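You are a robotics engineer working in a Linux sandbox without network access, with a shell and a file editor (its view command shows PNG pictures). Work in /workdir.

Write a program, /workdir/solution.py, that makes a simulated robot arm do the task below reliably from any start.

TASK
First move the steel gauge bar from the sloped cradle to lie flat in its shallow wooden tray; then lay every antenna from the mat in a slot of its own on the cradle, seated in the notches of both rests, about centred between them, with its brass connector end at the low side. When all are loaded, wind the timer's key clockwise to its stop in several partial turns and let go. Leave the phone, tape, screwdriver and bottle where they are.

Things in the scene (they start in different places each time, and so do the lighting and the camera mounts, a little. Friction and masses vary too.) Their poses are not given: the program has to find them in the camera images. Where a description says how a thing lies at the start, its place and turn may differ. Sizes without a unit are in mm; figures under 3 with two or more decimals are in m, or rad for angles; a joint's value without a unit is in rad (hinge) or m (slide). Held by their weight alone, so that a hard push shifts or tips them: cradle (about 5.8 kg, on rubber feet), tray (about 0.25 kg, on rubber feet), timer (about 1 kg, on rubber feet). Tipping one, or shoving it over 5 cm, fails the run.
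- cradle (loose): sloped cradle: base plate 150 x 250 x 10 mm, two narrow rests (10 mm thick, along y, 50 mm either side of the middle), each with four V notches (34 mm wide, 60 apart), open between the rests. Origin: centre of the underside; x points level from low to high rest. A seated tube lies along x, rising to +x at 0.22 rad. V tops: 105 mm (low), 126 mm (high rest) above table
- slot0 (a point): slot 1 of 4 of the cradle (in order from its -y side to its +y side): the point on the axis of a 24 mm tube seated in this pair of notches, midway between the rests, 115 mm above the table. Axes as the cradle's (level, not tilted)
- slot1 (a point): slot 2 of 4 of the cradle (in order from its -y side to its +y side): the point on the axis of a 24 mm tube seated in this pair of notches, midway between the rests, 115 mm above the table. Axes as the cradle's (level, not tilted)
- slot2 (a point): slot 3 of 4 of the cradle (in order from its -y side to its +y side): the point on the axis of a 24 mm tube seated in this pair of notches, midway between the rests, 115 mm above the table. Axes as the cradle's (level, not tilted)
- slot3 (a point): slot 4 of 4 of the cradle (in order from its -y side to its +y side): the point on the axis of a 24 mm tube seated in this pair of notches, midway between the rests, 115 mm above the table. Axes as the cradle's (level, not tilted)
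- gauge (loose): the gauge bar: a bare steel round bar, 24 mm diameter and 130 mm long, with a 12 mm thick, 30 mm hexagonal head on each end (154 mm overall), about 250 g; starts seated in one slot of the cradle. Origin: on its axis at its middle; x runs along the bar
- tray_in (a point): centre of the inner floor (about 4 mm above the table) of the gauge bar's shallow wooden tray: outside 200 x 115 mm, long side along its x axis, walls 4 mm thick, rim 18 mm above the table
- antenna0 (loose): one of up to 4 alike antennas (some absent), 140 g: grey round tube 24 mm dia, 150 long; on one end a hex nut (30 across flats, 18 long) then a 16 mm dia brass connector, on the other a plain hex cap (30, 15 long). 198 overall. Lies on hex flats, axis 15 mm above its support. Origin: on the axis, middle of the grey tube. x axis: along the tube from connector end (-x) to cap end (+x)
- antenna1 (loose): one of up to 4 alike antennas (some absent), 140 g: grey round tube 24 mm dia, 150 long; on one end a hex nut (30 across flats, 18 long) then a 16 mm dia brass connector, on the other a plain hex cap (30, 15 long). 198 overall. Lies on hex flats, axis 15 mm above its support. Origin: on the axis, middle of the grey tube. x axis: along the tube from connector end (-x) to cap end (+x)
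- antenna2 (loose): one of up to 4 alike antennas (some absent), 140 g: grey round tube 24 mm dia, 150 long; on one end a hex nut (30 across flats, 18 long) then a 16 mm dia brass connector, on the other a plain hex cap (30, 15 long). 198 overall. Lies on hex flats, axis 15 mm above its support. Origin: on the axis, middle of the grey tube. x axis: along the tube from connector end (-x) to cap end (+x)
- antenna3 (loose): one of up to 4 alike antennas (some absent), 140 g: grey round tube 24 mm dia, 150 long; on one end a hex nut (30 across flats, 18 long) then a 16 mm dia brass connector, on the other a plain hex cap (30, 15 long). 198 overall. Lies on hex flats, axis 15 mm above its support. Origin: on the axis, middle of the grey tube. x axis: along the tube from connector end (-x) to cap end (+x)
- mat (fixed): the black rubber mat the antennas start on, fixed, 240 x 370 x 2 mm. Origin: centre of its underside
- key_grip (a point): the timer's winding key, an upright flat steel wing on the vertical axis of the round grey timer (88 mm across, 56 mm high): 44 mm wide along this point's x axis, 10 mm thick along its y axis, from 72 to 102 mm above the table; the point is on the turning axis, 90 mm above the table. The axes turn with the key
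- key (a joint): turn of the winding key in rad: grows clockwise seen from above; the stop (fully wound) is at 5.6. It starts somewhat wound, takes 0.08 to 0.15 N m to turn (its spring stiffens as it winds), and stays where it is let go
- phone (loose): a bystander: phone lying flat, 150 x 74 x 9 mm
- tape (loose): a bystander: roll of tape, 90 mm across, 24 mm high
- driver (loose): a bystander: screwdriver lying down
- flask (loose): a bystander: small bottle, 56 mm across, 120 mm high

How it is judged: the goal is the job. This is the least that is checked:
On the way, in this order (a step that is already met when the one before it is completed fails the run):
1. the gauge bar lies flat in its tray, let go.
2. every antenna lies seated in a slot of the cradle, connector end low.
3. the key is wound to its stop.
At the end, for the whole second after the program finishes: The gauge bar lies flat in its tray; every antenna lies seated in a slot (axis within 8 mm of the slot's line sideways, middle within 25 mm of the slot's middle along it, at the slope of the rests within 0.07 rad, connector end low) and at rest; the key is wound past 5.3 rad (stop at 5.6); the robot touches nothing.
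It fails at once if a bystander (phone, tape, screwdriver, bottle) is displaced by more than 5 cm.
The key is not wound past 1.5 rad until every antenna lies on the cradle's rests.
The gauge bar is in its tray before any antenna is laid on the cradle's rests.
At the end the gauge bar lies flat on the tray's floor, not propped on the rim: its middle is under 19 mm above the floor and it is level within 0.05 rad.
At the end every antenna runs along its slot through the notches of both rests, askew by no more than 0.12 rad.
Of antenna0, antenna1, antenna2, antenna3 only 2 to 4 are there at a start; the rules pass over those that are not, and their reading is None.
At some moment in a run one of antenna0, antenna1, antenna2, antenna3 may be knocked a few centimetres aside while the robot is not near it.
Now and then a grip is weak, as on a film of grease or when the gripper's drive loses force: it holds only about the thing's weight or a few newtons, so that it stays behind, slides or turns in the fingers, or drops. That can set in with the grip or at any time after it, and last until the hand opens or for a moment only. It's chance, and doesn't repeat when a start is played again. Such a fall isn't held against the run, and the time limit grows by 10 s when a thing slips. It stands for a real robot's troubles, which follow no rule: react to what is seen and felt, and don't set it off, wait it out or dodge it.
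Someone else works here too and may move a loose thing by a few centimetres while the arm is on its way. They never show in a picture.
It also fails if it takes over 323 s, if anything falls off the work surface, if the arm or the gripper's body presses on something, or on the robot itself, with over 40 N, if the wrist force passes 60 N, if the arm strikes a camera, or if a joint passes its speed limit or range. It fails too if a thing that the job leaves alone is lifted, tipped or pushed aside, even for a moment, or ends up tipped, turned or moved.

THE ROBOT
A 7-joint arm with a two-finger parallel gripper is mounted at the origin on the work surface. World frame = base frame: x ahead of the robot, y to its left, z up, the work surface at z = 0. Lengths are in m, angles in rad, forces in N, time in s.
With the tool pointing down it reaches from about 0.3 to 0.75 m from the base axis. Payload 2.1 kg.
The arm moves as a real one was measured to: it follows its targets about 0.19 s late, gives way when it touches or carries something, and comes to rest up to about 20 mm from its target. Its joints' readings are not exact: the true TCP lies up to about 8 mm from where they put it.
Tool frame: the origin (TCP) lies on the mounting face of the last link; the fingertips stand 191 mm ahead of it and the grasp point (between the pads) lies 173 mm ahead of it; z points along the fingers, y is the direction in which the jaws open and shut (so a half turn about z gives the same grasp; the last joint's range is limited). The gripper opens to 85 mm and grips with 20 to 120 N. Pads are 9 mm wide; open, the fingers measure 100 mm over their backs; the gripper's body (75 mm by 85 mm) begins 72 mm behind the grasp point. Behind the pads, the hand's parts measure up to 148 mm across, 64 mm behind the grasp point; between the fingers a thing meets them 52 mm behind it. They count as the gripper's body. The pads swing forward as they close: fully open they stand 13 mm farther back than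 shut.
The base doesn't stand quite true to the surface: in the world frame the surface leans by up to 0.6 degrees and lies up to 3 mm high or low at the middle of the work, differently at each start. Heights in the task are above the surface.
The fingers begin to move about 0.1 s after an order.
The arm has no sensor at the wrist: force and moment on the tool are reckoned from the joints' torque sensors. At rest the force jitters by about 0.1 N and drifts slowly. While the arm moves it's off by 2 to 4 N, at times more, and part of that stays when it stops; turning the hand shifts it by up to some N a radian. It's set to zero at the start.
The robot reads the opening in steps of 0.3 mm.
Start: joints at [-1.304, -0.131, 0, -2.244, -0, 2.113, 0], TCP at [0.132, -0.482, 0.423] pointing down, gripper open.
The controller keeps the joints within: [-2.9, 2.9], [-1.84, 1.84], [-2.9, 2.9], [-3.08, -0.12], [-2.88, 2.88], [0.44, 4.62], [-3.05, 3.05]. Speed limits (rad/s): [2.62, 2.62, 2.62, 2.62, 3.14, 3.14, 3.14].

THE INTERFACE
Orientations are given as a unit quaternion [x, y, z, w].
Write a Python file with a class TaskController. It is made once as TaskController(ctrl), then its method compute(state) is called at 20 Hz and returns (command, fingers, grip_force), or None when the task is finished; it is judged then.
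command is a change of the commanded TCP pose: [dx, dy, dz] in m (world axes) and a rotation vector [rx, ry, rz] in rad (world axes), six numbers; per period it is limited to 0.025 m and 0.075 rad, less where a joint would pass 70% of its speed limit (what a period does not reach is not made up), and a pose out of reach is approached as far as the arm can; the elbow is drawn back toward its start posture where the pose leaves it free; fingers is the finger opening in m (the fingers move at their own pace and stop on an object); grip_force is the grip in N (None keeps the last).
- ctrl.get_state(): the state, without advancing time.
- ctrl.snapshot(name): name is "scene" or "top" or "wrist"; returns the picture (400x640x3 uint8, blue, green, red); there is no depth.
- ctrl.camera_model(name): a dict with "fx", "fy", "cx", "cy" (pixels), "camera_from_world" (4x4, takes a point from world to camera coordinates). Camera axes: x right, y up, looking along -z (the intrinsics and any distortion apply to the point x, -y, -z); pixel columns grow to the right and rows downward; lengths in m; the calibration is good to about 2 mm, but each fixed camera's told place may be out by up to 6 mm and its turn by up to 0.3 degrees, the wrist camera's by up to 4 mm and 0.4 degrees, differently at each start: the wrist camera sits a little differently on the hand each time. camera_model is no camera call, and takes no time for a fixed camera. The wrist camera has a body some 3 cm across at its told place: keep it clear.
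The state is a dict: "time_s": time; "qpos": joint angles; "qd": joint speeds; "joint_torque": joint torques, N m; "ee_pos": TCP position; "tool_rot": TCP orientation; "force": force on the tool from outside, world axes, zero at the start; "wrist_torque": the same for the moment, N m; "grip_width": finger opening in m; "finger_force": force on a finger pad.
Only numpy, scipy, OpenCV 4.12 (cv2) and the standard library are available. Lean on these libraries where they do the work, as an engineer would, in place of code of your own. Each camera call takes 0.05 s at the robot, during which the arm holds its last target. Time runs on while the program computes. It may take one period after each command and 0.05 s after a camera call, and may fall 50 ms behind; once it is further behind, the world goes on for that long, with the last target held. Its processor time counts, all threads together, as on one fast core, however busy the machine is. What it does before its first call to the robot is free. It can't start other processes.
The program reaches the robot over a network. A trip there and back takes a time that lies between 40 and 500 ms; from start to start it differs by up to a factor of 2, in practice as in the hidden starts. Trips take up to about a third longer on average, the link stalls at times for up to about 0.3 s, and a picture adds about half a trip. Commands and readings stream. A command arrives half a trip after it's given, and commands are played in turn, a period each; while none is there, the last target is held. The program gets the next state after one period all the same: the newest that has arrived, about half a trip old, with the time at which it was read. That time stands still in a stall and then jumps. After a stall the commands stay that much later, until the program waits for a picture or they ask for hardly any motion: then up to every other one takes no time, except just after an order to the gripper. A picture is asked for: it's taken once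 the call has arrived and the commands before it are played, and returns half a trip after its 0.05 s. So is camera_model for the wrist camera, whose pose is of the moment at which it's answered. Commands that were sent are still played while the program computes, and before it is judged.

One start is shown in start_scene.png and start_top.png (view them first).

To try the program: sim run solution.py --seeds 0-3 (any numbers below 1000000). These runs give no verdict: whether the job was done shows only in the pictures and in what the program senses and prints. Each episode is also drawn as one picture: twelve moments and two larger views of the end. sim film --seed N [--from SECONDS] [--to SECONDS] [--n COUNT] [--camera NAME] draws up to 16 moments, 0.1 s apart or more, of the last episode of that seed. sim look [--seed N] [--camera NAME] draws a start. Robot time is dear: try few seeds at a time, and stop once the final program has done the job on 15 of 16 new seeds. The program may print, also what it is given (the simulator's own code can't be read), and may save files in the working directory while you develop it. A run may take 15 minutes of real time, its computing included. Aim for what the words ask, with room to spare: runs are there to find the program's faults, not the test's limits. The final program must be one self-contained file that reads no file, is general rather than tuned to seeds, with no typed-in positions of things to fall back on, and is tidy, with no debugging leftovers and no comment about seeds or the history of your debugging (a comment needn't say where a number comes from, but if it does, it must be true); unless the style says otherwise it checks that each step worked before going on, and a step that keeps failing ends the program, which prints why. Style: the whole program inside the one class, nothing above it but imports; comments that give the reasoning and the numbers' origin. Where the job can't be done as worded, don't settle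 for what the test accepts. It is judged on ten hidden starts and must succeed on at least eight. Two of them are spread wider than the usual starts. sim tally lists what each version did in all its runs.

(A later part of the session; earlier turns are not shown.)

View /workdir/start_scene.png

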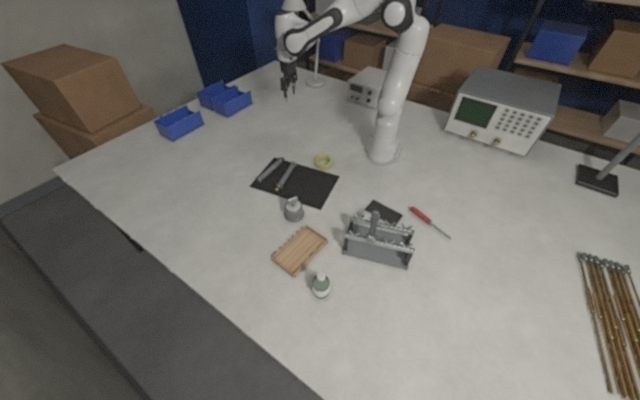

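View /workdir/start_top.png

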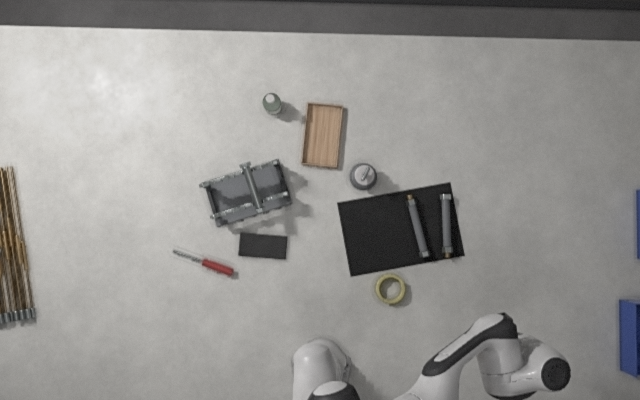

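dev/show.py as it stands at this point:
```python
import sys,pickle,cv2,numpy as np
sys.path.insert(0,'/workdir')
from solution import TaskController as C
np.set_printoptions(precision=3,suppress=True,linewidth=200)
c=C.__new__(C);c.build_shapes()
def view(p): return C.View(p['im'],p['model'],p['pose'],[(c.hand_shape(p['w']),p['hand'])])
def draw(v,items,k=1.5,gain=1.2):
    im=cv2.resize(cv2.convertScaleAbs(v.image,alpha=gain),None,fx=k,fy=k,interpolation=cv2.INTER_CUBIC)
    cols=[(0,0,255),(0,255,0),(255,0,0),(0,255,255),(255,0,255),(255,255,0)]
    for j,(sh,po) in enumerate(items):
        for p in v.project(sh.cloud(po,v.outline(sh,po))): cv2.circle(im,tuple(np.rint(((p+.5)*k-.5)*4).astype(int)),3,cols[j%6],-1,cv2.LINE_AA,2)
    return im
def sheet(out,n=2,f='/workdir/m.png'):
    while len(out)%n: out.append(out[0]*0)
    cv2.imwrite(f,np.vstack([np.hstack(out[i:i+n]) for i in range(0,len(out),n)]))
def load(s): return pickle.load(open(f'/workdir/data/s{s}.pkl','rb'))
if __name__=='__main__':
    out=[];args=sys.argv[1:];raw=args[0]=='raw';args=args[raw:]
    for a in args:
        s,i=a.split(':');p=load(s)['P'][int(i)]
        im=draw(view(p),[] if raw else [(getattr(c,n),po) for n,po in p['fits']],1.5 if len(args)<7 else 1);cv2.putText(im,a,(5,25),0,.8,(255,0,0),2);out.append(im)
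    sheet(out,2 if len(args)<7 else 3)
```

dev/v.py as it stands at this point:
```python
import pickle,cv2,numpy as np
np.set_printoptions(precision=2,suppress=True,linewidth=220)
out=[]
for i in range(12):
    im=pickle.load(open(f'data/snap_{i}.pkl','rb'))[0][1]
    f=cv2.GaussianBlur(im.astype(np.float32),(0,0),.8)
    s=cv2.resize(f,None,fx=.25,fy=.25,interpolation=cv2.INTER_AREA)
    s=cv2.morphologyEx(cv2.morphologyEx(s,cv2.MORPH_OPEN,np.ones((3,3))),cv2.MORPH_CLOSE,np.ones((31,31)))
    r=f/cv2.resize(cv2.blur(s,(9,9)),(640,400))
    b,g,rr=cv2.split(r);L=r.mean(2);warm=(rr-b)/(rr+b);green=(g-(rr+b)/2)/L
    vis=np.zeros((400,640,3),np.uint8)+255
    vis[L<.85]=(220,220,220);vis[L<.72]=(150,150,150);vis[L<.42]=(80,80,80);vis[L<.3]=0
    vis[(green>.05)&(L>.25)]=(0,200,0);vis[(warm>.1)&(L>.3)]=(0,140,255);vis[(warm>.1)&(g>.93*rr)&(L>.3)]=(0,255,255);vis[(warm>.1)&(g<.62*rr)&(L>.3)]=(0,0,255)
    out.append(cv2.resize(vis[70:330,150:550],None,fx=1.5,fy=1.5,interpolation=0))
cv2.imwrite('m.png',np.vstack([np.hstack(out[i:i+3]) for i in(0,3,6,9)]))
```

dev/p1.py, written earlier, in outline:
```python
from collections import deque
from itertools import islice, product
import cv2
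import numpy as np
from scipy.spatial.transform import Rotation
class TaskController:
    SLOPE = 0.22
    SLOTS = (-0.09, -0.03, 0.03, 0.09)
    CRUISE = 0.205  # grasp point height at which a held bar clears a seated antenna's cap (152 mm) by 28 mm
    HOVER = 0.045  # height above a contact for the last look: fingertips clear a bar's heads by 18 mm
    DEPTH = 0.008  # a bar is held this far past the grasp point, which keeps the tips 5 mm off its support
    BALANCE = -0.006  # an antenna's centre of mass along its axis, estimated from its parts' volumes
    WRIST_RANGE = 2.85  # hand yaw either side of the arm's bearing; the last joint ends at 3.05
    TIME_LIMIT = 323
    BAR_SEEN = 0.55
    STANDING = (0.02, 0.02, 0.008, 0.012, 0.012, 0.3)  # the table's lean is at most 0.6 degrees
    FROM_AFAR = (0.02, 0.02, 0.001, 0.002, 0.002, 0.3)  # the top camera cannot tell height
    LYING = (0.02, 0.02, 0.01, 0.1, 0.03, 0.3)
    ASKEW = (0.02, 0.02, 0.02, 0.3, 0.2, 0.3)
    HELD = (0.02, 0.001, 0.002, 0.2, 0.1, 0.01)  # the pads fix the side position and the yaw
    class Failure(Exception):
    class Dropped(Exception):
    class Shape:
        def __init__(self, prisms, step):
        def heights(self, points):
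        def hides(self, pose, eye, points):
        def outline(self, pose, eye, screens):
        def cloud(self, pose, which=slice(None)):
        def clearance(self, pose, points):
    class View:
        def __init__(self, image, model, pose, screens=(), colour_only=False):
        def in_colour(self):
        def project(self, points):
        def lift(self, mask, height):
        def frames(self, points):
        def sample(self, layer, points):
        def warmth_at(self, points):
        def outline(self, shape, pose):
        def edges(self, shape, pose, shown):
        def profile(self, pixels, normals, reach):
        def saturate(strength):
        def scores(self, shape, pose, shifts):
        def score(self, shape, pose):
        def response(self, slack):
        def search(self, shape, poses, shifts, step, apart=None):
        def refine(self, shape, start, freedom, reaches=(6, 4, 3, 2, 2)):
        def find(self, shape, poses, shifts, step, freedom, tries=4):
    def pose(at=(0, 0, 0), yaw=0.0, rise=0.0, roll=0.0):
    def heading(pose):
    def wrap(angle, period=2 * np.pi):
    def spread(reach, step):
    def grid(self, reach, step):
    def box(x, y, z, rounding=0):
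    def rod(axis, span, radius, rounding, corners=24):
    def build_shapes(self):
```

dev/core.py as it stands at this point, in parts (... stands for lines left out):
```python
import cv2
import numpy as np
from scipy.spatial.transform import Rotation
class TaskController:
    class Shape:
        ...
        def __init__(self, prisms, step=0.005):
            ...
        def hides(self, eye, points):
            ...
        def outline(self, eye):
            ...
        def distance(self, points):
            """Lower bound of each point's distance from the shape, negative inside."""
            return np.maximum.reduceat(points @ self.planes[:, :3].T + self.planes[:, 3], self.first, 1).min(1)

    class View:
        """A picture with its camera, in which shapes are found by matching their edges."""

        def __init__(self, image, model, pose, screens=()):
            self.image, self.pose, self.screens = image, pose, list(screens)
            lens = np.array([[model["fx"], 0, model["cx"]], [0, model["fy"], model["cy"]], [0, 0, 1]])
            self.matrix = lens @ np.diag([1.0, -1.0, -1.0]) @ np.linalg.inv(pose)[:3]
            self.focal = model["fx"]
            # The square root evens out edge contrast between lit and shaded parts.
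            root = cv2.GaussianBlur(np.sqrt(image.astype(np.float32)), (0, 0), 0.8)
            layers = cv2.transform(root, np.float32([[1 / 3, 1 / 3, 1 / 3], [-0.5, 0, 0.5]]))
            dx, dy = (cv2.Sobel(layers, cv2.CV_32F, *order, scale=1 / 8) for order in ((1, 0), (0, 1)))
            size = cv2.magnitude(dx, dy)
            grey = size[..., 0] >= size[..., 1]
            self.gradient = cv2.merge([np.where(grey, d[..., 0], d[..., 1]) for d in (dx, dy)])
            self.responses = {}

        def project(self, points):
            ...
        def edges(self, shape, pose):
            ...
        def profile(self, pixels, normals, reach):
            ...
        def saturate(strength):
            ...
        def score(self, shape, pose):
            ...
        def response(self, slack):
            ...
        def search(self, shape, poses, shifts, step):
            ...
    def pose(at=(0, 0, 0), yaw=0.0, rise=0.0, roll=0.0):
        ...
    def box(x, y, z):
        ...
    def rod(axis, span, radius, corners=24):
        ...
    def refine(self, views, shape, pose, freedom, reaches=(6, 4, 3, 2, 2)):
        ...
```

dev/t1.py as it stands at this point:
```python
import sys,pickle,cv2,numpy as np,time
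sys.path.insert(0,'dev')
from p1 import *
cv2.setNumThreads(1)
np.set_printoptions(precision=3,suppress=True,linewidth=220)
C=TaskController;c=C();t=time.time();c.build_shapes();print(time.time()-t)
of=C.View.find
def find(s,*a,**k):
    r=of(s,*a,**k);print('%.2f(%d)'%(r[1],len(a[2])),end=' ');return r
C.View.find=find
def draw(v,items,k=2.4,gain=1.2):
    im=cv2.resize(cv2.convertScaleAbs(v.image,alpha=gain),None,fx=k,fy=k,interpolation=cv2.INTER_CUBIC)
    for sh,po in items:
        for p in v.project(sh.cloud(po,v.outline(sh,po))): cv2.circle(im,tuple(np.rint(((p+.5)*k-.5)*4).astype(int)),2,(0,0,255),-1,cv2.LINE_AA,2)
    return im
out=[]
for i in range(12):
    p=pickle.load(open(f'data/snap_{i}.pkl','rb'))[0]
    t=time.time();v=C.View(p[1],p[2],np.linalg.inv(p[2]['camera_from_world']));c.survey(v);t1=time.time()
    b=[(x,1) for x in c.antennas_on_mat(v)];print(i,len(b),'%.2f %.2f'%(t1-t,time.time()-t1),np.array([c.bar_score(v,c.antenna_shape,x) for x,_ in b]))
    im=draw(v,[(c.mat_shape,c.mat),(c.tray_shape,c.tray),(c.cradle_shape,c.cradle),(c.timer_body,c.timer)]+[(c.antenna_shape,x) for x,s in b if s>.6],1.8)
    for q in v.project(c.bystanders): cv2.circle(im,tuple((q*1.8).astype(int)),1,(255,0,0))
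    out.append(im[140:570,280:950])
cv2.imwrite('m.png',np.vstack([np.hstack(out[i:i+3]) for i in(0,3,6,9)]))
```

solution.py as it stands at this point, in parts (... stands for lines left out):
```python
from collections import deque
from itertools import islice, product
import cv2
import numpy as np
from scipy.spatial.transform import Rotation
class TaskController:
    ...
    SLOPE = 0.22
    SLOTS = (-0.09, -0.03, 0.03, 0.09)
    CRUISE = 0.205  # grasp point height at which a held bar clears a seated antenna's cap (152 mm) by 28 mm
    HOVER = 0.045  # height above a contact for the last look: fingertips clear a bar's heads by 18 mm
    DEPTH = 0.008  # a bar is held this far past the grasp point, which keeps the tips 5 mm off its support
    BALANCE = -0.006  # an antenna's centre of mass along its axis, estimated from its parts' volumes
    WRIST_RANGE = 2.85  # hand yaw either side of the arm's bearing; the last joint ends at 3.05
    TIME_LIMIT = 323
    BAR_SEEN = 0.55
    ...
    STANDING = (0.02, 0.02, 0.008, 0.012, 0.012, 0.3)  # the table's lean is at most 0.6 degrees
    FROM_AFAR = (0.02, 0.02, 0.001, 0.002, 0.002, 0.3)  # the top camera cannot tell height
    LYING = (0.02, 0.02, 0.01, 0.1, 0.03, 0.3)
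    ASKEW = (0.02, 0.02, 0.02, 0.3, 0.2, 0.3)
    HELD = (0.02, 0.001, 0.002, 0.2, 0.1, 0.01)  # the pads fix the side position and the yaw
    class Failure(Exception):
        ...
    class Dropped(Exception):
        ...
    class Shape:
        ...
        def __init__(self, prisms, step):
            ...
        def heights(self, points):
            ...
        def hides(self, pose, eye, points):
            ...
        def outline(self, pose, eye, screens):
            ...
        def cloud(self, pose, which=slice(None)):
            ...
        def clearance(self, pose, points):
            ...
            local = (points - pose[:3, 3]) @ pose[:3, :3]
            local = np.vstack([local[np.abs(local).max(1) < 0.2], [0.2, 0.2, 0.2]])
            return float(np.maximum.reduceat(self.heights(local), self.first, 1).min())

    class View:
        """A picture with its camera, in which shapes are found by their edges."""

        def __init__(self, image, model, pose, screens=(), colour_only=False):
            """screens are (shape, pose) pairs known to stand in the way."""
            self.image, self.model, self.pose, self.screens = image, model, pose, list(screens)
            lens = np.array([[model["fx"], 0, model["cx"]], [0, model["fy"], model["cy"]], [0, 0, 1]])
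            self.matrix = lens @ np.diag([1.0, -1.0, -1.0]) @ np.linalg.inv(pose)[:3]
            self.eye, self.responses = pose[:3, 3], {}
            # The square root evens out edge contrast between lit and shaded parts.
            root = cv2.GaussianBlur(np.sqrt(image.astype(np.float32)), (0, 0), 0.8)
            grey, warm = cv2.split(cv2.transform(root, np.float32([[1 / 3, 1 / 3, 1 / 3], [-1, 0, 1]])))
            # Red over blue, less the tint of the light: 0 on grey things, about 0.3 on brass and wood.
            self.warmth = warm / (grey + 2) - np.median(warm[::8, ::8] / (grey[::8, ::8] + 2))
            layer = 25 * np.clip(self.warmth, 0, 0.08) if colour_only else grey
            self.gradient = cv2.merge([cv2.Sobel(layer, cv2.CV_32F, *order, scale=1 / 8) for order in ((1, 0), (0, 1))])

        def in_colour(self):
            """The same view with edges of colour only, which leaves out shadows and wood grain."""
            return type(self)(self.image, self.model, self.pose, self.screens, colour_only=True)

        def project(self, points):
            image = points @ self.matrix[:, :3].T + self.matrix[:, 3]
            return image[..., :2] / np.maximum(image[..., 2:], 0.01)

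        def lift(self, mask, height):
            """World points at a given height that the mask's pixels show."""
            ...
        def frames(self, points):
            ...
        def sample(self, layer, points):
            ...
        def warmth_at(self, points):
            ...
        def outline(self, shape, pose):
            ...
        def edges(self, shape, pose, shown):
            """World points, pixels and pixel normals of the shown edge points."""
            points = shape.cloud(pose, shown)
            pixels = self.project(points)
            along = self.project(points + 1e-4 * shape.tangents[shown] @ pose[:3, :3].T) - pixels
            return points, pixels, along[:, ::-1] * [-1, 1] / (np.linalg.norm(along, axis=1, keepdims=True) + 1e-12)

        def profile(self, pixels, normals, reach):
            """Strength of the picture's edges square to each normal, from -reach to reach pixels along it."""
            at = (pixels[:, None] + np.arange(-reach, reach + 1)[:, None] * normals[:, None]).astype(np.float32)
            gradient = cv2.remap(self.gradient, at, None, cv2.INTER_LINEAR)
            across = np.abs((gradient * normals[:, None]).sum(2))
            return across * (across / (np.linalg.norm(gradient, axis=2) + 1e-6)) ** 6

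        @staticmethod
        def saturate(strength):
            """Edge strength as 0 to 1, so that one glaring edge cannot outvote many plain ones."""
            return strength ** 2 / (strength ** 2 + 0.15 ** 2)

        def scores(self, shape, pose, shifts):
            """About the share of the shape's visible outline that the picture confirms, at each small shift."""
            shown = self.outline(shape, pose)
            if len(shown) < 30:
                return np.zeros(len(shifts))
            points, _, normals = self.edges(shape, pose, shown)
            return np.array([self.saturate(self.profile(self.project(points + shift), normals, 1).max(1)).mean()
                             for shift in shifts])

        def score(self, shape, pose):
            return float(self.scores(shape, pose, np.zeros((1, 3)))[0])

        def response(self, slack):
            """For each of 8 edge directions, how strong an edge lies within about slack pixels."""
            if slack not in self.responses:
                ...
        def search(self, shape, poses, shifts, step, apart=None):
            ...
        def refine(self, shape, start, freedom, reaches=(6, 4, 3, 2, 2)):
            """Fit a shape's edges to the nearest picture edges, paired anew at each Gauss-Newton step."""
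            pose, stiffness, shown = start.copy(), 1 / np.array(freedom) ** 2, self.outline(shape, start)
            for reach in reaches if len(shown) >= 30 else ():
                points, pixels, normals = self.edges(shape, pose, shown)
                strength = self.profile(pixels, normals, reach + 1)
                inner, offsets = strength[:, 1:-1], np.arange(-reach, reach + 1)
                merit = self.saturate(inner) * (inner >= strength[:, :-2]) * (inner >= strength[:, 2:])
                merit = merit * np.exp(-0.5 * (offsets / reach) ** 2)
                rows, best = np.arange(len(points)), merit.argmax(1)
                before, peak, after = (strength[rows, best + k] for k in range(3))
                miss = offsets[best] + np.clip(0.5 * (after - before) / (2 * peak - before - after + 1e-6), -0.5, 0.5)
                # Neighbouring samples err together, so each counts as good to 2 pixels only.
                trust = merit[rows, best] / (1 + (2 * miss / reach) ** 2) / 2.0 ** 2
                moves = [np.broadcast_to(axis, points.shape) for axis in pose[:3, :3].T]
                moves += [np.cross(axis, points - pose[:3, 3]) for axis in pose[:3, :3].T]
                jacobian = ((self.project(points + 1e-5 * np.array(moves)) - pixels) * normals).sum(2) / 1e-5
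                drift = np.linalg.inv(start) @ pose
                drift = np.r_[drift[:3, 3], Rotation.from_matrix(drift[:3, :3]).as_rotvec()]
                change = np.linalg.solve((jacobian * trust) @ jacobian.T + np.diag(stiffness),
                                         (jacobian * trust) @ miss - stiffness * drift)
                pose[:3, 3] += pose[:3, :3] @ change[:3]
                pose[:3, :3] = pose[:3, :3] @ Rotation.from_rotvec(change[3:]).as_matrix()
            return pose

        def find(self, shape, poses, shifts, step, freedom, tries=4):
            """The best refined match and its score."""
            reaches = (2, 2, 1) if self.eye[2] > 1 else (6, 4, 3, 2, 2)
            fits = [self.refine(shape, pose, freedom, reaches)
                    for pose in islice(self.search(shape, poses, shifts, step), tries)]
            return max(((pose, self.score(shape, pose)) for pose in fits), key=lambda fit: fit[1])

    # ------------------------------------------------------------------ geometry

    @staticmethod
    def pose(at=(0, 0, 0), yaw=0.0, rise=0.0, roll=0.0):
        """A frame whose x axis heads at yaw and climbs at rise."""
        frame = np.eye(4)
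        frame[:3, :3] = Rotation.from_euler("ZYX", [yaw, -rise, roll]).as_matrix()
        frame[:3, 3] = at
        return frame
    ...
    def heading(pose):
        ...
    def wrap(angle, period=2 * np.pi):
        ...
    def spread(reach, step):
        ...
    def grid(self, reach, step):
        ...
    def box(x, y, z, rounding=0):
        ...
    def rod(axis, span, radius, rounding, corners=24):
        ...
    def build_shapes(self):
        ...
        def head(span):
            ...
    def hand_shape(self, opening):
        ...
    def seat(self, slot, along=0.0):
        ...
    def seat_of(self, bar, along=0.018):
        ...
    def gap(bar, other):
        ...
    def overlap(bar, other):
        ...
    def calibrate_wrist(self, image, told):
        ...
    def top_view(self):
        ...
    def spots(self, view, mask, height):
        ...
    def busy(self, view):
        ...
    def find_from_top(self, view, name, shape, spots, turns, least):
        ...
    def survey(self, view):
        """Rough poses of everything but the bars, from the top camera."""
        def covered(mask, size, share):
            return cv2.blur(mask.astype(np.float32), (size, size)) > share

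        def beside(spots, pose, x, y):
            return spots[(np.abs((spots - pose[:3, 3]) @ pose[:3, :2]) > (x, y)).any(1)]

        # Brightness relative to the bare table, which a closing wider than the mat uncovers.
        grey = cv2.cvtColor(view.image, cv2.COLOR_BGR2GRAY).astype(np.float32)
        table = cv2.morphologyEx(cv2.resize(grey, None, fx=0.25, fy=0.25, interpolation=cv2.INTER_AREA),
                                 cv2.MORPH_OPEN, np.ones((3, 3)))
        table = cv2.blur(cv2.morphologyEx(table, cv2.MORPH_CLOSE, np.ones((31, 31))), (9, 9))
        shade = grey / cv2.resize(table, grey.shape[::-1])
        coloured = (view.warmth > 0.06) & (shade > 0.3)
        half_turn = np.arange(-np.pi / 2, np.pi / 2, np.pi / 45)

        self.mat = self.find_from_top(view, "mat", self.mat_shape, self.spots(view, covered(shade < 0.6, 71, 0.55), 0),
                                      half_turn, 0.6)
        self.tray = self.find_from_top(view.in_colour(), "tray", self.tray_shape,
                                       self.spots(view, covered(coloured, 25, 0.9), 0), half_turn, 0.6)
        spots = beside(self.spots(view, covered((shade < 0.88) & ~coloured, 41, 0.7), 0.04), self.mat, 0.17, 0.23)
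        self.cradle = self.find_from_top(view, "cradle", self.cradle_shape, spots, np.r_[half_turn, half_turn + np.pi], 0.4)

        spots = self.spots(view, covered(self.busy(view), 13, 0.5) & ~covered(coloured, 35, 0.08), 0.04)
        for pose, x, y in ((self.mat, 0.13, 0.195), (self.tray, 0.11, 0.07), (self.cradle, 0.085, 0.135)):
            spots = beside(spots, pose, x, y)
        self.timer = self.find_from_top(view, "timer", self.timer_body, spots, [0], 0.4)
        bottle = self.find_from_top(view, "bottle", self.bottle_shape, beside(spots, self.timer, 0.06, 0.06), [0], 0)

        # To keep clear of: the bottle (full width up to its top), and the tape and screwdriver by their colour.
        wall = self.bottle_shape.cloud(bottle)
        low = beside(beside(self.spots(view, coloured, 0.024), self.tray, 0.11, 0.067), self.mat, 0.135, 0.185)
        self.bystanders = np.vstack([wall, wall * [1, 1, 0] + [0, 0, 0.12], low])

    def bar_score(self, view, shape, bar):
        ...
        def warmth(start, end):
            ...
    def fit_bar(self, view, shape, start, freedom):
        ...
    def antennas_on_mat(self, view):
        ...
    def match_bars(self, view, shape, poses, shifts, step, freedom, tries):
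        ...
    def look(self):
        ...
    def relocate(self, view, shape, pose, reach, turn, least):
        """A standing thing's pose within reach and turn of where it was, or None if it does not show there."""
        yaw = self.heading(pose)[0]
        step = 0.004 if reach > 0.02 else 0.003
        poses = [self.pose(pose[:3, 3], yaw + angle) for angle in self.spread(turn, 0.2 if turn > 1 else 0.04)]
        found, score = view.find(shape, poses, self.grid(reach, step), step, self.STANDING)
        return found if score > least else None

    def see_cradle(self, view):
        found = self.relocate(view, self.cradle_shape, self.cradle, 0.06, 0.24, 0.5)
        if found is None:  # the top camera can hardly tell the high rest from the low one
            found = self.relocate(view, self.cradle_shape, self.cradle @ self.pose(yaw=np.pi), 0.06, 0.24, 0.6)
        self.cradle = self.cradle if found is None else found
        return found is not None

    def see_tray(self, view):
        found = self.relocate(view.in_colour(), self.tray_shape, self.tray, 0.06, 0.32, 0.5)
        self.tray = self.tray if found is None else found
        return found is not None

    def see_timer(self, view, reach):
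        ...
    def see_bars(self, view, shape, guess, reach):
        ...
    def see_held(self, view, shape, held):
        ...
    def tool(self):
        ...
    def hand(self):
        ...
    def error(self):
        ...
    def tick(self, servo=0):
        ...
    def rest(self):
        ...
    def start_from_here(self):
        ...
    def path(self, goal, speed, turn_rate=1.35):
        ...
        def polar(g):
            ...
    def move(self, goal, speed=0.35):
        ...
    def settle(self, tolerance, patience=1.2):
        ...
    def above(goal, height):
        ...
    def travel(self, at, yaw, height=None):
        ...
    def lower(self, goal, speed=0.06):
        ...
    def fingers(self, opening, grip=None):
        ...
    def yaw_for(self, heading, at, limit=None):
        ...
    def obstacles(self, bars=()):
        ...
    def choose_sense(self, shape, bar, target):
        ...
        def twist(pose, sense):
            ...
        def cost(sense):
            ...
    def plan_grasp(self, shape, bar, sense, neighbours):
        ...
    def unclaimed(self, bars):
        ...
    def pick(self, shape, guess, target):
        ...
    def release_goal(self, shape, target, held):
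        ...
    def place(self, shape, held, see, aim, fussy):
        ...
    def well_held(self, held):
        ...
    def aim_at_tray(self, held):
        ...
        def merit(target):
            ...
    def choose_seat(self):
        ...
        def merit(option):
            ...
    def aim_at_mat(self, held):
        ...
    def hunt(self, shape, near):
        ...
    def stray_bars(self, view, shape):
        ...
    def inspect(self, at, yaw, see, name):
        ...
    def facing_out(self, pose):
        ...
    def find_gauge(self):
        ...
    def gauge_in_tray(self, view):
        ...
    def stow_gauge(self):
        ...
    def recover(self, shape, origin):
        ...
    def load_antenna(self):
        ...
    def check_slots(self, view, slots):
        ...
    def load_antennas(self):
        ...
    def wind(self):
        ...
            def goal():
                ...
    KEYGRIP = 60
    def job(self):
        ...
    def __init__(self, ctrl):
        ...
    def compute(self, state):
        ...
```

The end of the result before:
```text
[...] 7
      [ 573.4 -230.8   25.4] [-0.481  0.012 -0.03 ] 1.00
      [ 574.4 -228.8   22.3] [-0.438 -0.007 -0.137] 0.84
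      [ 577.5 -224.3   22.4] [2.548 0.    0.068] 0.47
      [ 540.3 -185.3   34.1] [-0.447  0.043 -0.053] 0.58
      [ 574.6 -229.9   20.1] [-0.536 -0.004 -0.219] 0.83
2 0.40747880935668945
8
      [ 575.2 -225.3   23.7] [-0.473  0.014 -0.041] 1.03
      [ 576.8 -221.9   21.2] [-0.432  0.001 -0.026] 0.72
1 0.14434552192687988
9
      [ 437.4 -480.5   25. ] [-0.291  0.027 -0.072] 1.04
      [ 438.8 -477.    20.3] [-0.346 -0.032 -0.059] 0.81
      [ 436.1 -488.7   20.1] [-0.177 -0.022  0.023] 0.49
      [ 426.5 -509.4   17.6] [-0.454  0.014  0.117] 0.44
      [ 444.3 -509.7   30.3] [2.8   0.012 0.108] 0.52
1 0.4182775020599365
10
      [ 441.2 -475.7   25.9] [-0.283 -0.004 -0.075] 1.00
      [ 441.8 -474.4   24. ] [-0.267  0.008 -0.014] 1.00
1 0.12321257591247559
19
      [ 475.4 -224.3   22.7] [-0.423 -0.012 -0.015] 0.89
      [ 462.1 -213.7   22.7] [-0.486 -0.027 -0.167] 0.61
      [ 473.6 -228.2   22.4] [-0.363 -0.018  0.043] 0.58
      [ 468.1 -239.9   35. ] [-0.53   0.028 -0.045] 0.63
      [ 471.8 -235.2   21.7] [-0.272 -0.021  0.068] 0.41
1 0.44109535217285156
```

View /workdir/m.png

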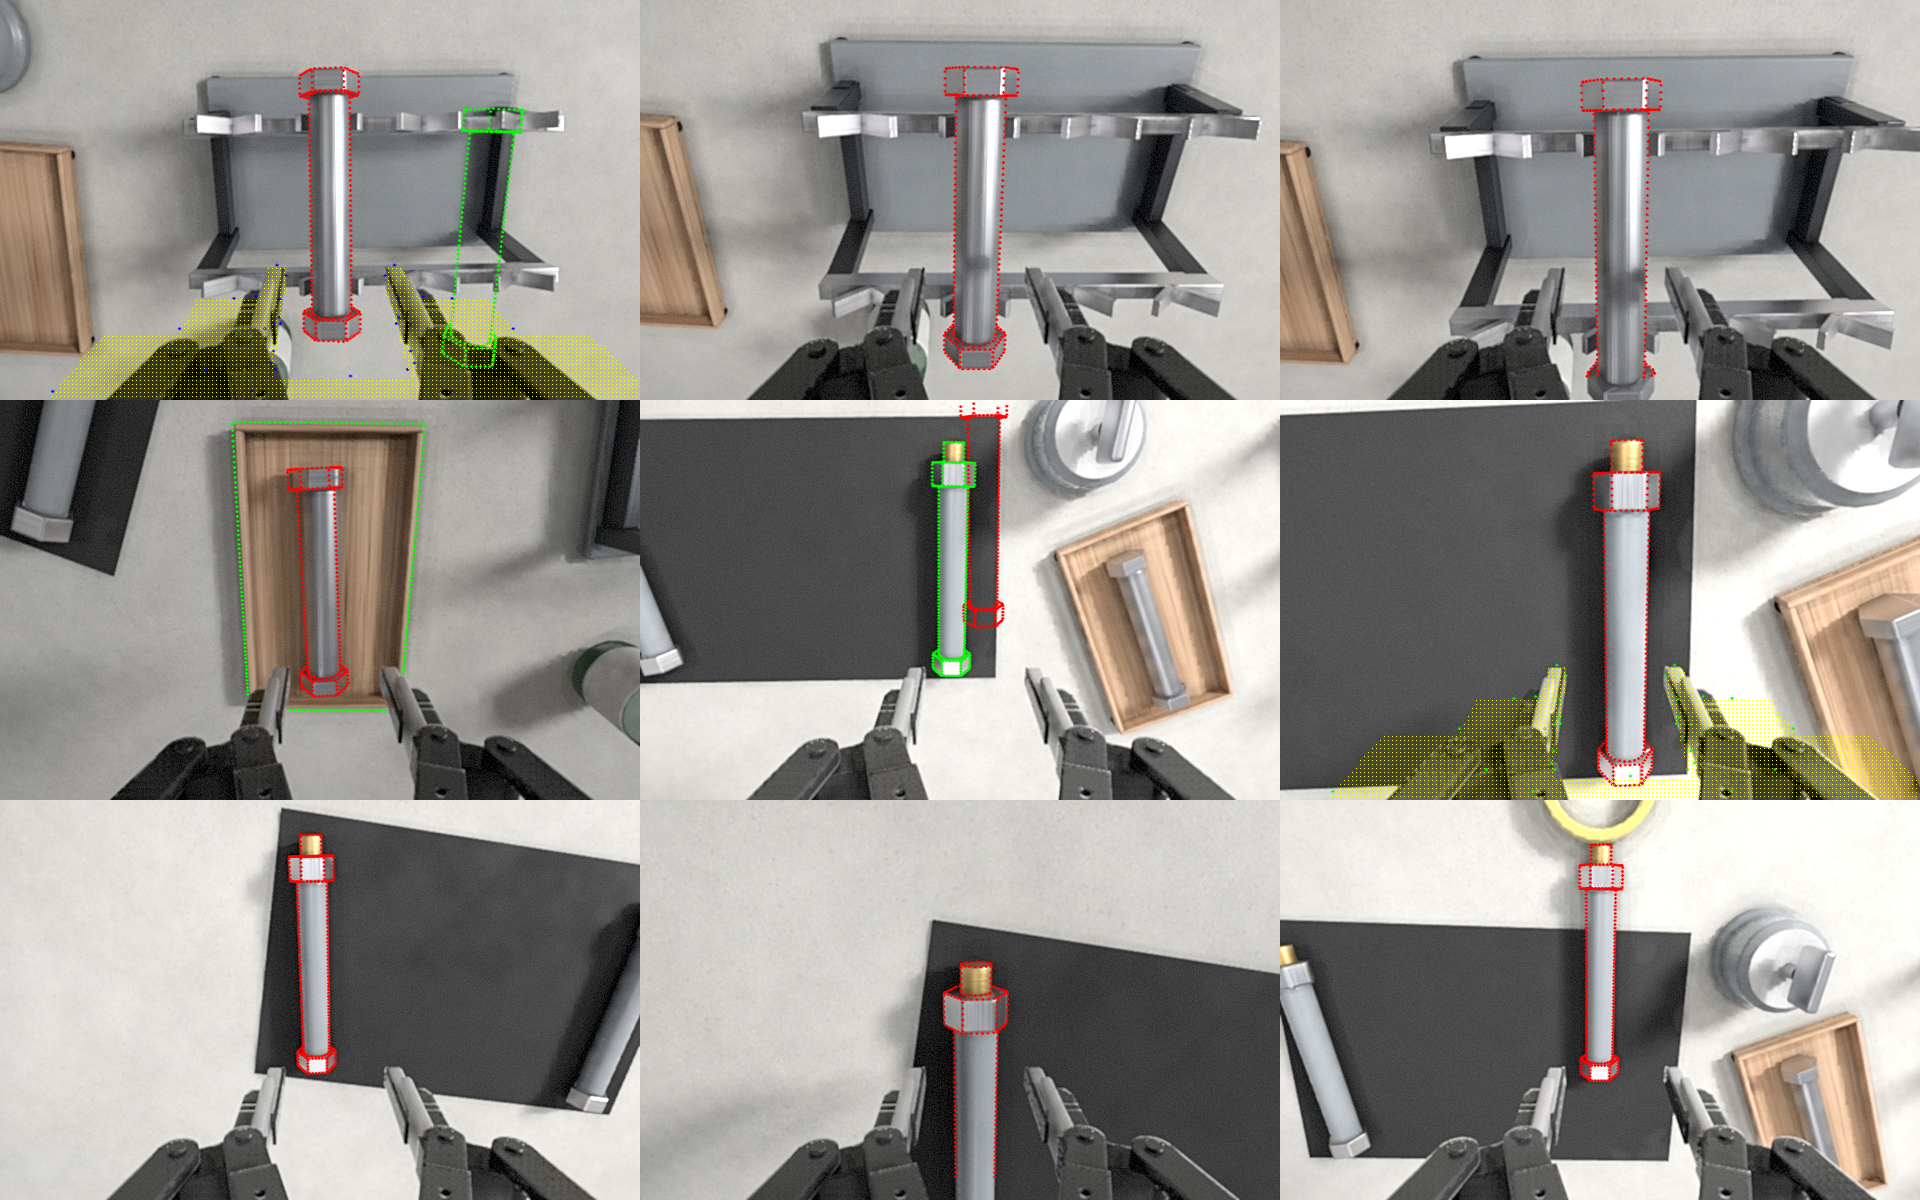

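```bash
cd /workdir; cat > dev/v.py <<'E'
import sys;sys.path.insert(0,'dev')
from show import *
P=load(0)['P'];out=[]
for i in (6,7,2):
    v=view(P[i]);out+= [cv2.convertScaleAbs(v.warmth,alpha=600,beta=60),cv2.convertScaleAbs(v.saturate(np.linalg.norm(v.gradient,axis=2)),alpha=255),cv2.convertScaleAbs(v.saturate(10*np.hypot(cv2.Sobel(v.warmth,5,1,0),cv2.Sobel(v.warmth,5,0,1))/8),alpha=255)]
v=view(P[6]);np.set_printoptions(precision=2);print(v.warmth[150:160,228:256].mean(0),v.warmth[15:45,320:340].mean(1),v.warmth[150:160,290:350].mean(0))
sheet(out,3)
E
python3 dev/v.py
```

View /workdir/m.png

```text
[0.01 0.01 0.01 0.01 0.01 0.01 0.01 0.01 0.01 0.02 0.03 0.05 0.08 0.1  0.11 0.12 0.13 0.13 0.13 0.13 0.13 0.13 0.15 0.16 0.16 0.16 0.16 0.16] [0.   0.   0.   0.   0.01 0.01 0.02 0.03 0.06 0.09 0.12 0.13 0.15 0.16 0.17 0.18 0.2  0.23 0.24 0.25 0.23 0.22 0.21 0.2  0.18 0.17 0.15 0.14 0.14 0.15] [ 0.16  0.16  0.15  0.15  0.16  0.16  0.16  0.16  0.16  0.17  0.17  0.17  0.16  0.15  0.14  0.12  0.11  0.1   0.09  0.08  0.06  0.05  0.03  0.01 -0.   -0.01 -0.02 -0.02 -0.03 -0.03 -0.03 -0.03 -0.03
 -0.03 -0.03 -0.03 -0.03 -0.03 -0.03 -0.03 -0.03 -0.03 -0.03 -0.02 -0.02 -0.01 -0.    0.01  0.03  0.05  0.08  0.1   0.12  0.13  0.14  0.15  0.15  0.16  0.16  0.16]
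```

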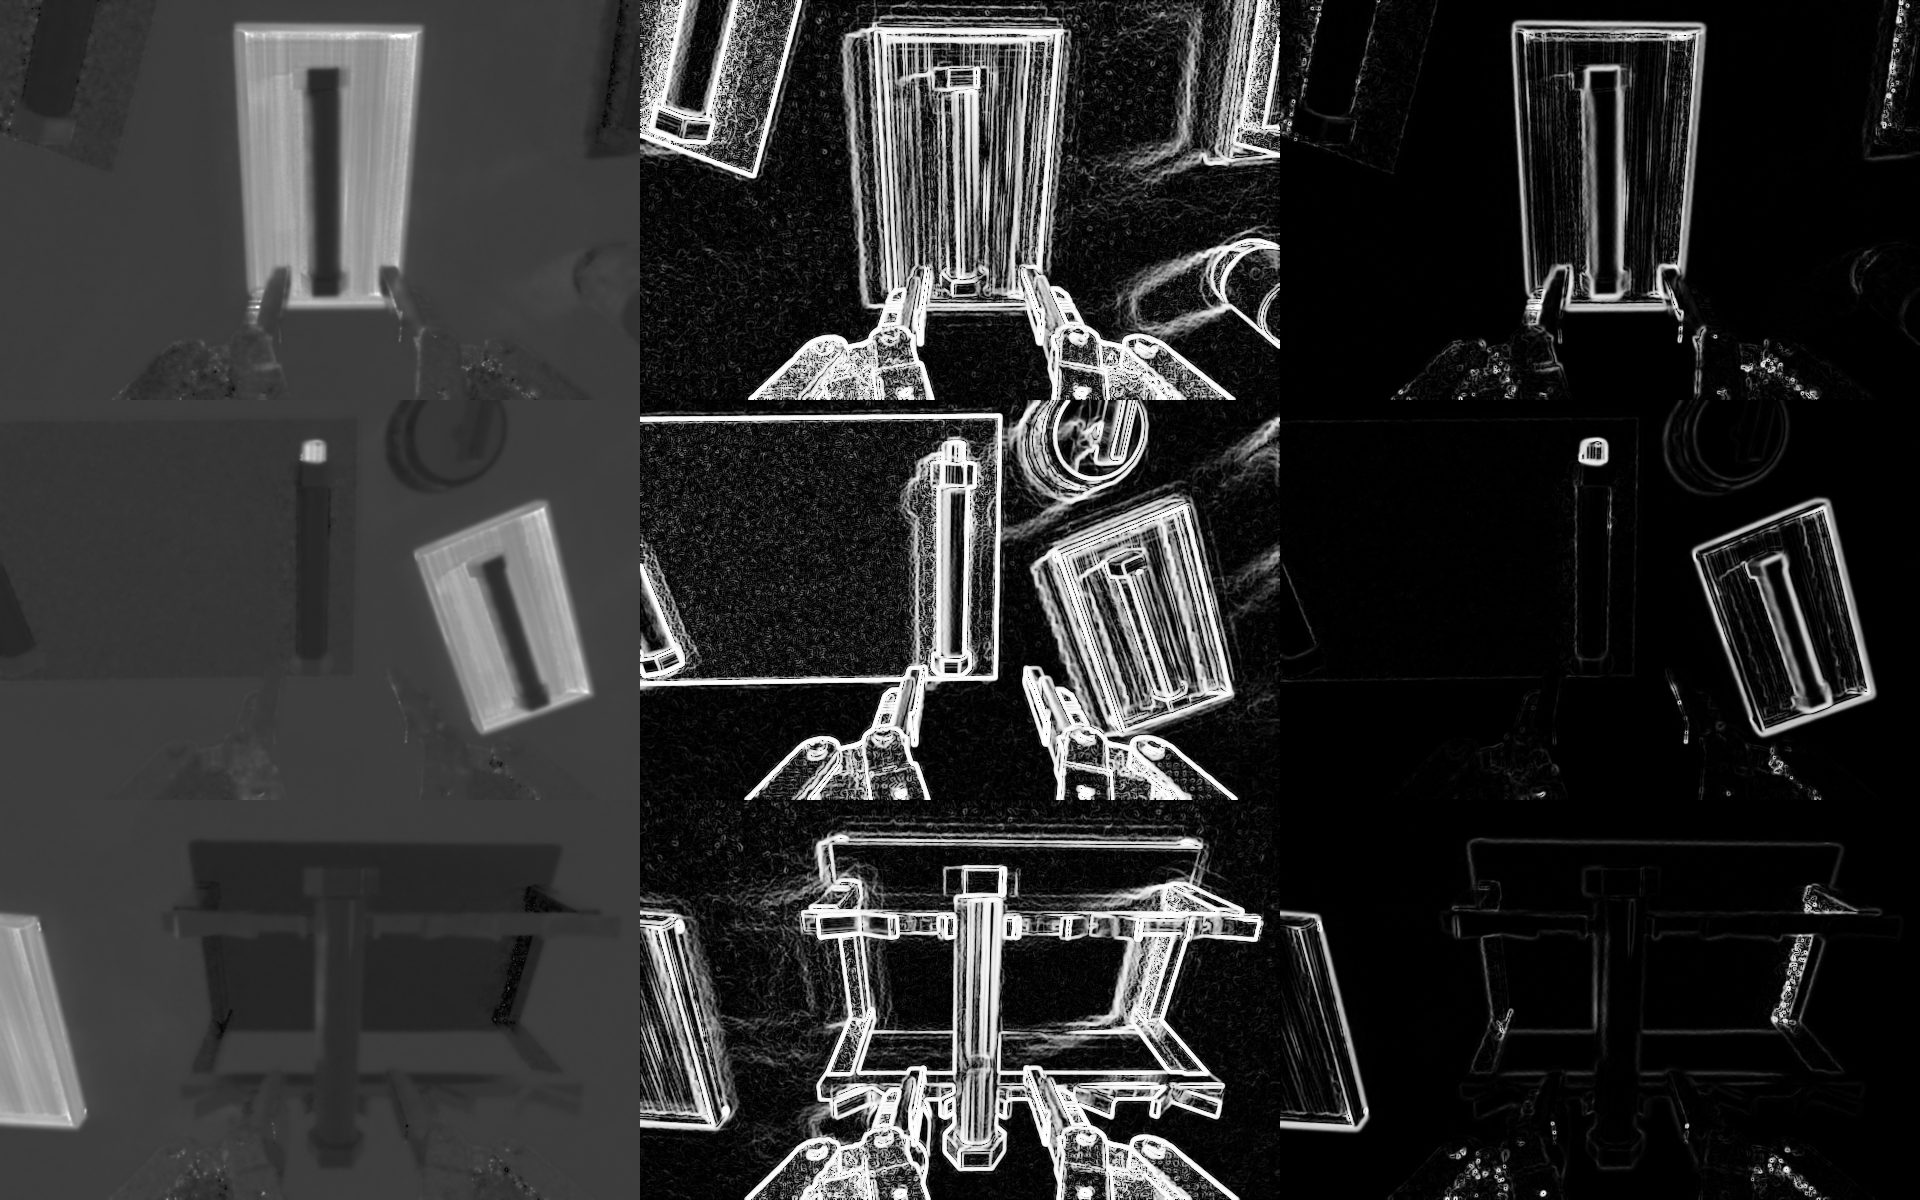

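```bash
cd /workdir; python3 - <<'E'
s=open('solution.py').read()
def rep(a,b,n=1):
    global s
    assert s.count(a)>=1,a
    s=s.replace(a,b)
def cut(a,b,new):
    global s
    i=s.index(a);j=s.index(b,i);s=s[:i]+new+s[j:]
rep("screens=(), colour_only=False):","screens=()):")
cut("            # Red over blue","            self.gradient = cv2.merge",'''            # Red over blue, less the tint of the light: 0 on grey things, 0.13 or more on wood and brass.
            self.warmth = (warm / (grey + 2) - np.median(warm[::8, ::8] / (grey[::8, ::8] + 2))) * (grey > 5)
            # Those are painted one even tone, brighter than white, which wipes out wood grain and shadows on it.
            layer = grey + (19 - grey) * np.clip((self.warmth - 0.025) / 0.09, 0, 1)
''')
cut("        def in_colour","        def project","")
rep("view.in_colour()","view")
cut("        def profile(self","        @staticmethod\n        def saturate",'''        def peaks(self, pixels, normals, reach):
            """Merit (0 to 1) and offset of the picture's edges square to each normal, within reach pixels along it."""
            offsets = np.arange(-reach - 1, reach + 2)
            at = (pixels[:, None] + offsets[:, None] * normals[:, None]).astype(np.float32)
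            dx, dy = cv2.split(cv2.remap(self.gradient, at, None, cv2.INTER_LINEAR))
            across = np.abs(dx * normals[:, :1] + dy * normals[:, 1:])
            strength = across * (across ** 2 / (dx ** 2 + dy ** 2 + 1e-9)) ** 3
            before, peak, after = strength[:, :-2], strength[:, 1:-1], strength[:, 2:]
            between = np.clip(0.5 * (after - before) / (np.abs(2 * peak - before - after) + 1e-6), -0.5, 0.5)
            return self.saturate(peak) * (peak >= before) * (peak >= after), offsets[1:-1] + between

''')
cut("            return np.array([self.saturate(self.profile","        def score(",'''            found = (self.peaks(self.project(points + shift), normals, 2) for shift in shifts)
            return np.array([(merit * np.clip(1.6 - 0.6 * np.abs(offset), 0, 1)).max(1).mean() for merit, offset in found])

''')
cut("                strength = self.profile(pixels, normals, reach + 1)","                # Neighbouring",'''                merit, offset = self.peaks(pixels, normals, reach)
                merit = merit * np.exp(-0.5 * (offset / reach) ** 2)
                rows, best = np.arange(len(points)), merit.argmax(1)
                miss = offset[rows, best]
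''')
rep("islice(self.search(shape, poses, shifts, step), tries)]","islice(self.search(shape, poses, shifts, step, 1.4 * step), tries)]")
cut("        found, score = view.find(shape, poses, self.grid(reach, step)","    def see_cradle",'''        rough = view.find(shape, poses, self.grid(reach, step), step, self.STANDING, tries=6)
        # Near-by parallel edges can trap that fit a few mm off, so a finer search follows, in height too.
        at, yaw = rough[0][:3, 3], self.heading(rough[0])[0]
        poses = [self.pose(at, yaw + angle) for angle in self.spread(0.04, 0.02)]
        shifts = np.array(list(product(self.spread(0.008, 0.002), repeat=3)))
        found, score = max(rough, view.find(shape, poses, shifts, 0.002, self.STANDING, tries=6), key=lambda fit: fit[1])
        return found if score > least else None

''')
open('solution.py','w').write(s)
E
export OPENBLAS_NUM_THREADS=1; python3 dev/t2.py; cp m.png m2.png; sed -i 's/from p1 import/sys.path.insert(0,".");from solution import/; s/c=C();/c=C.__new__(C);/' dev/t1.py; python3 dev/t1.py
```

View /workdir/m2.png

```text
1
      [632.7 191.7 123. ] [ 0.021 -0.24   0.061] 0.71
      [653.7 284.9 120.9] [-0.019 -0.118 -0.037] 0.58
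      [663.2 109.9  76.5] [ 0.03  -0.188 -0.232] 0.54
      [632.7 195.6 123.7] [-0.046 -0.219 -0.036] 0.44
      [632.8 187.3 124.6] [ 0.093 -0.2    0.06 ] 0.49
2 0.3180370330810547
seat [634.  191.8 120.2] [ 0.023 -0.223 -0.021] 0.6126647922024563
2
      [632.1 194.7 121.7] [ 0.022 -0.25  -0.027] 0.67
      [633.5 200.2 121.6] [-0.061 -0.229  0.005] 0.42
1 0.12642884254455566
seat [633.5 194.4 121.4] [ 0.022 -0.219 -0.016] 0.5761630899756663
3
      [632.1 195.2 123.3] [ 0.025 -0.245 -0.061] 0.70
      [645.1 185.3 116.8] [-0.032 -0.27  -0.1  ] 0.37
1 0.1023097038269043
seat [633.6 194.7 123.1] [ 0.027 -0.218 -0.014] 0.5687386536218453
6
      [707.7 -92.1  20. ] [-0.046 -0.046  0.055] 0.55
      [707.8 -87.6  24.7] [-0.118 -0.002 -0.183] 0.42
1 0.10877108573913574
tray [705.  -90.1   7.5] [-0.071  0.009 -0.004]
7
      [ 573.2 -230.7   26.5] [-0.481  0.023 -0.031] 0.98
      [ 586.4 -206.7   25.1] [-0.461 -0.026 -0.074] 0.41
      [ 575.7 -226.2   21.3] [-0.489  0.013  0.294] 0.68
      [ 570.4 -238.    23. ] [-0.375 -0.023  0.036] 0.37
      [ 580.  -221.    23.4] [-0.649 -0.013 -0.066] 0.31
1 0.4687533378601074
8
      [ 575.  -225.2   24.5] [-0.473  0.023 -0.006] 0.98
      [ 573.6 -227.9   23.2] [-0.43   0.007  0.108] 0.56
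1 0.16211652755737305
9
      [ 437.3 -480.5   26.1] [-0.291  0.039 -0.072] 0.98
      [ 438.9 -477.2   19.3] [-0.343 -0.043 -0.068] 0.68
      [ 436.1 -488.1   20.3] [-0.185 -0.022  0.017] 0.43
      [ 439.6 -515.5   20.2] [ 2.687 -0.015 -0.102] 0.44
      [ 431.  -504.6   17.7] [-0.289  0.003  0.06 ] 0.34
1 0.4522252082824707
10
      [ 440.7 -475.6   26.5] [-0.282 -0.    -0.077] 0.88
      [ 441.6 -473.4   25.2] [-0.253  0.004 -0.025] 0.67
1 0.13715839385986328
19
      [ 475.3 -224.3   23.1] [-0.425 -0.007 -0.041] 0.87
      [ 461.3 -212.9   21.3] [-0.489 -0.017 -0.194] 0.47
      [ 473.7 -228.4   22.1] [-0.36  -0.019  0.06 ] 0.46
      [ 467.9 -240.3   33. ] [-0.433  0.017 -0.071] 0.40
      [ 471.9 -235.2   21.4] [-0.272 -0.024  0.068] 0.34
1 0.4464414119720459
0.09742069244384766
0.99(1279) 0.97(180) 0.61(583) 0.72(2280) 0.75(2034) 0 2 0.64 0.06 [0.75  0.761]
0.98(1016) 0.94(190) 0.58(1005) 0.83(2461) 0.84(2113) 1 4 0.68 0.12 [0.769 0.569 0.641 0.678]
0.98(1080) 0.97(185) 0.63(661) 0.75(2435) 0.77(2088) 2 3 0.62 0.08 [0.747 0.779 0.456]
0.98(1071) 0.96(175) 0.62(552) 0.80(2140) 0.77(1797) 3 3 0.59 0.08 [0.638 0.504 0.399]
0.99(970) 0.95(176) 0.62(662) 0.79(2338) 0.72(2000) 4 4 0.57 0.12 [0.617 0.751 0.686 0.7  ]
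0.98(1260) 0.94(176) 0.62(1002) 0.84(2317) 0.81(2091) 5 3 0.62 0.09 [0.808 0.758 0.755]
0.97(912) 0.94(174) 0.57(1106) 0.81(2195) 0.63(1881) 6 4 0.60 0.12 [0.66  0.556 0.662 0.658]
0.97(1059) 0.98(183) 0.64(552) 0.80(1965) 0.79(1672) 7 4 0.61 0.13 [0.781 0.765 0.744 0.766]
0.99(1111) 0.98(182) 0.62(742) 0.82(2152) 0.75(1807) 8 3 0.66 0.09 [0.666 0.698 0.632]
0.99(1081) 0.96(174) 0.60(818) 0.75(2785) 0.86(2640) 9 3 0.61 0.09 [0.7   0.711 0.702]
0.99(1092) 0.95(172) 0.60(551) 0.79(2259) 0.73(1962) 10 3 0.63 0.09 [0.693 0.722 0.768]
0.99(988) 0.97(185) 0.49(1049) 0.81(2166) 0.81(1895) 11 4 0.67 0.12 [0.679 0.566 0.683 0.763]
```

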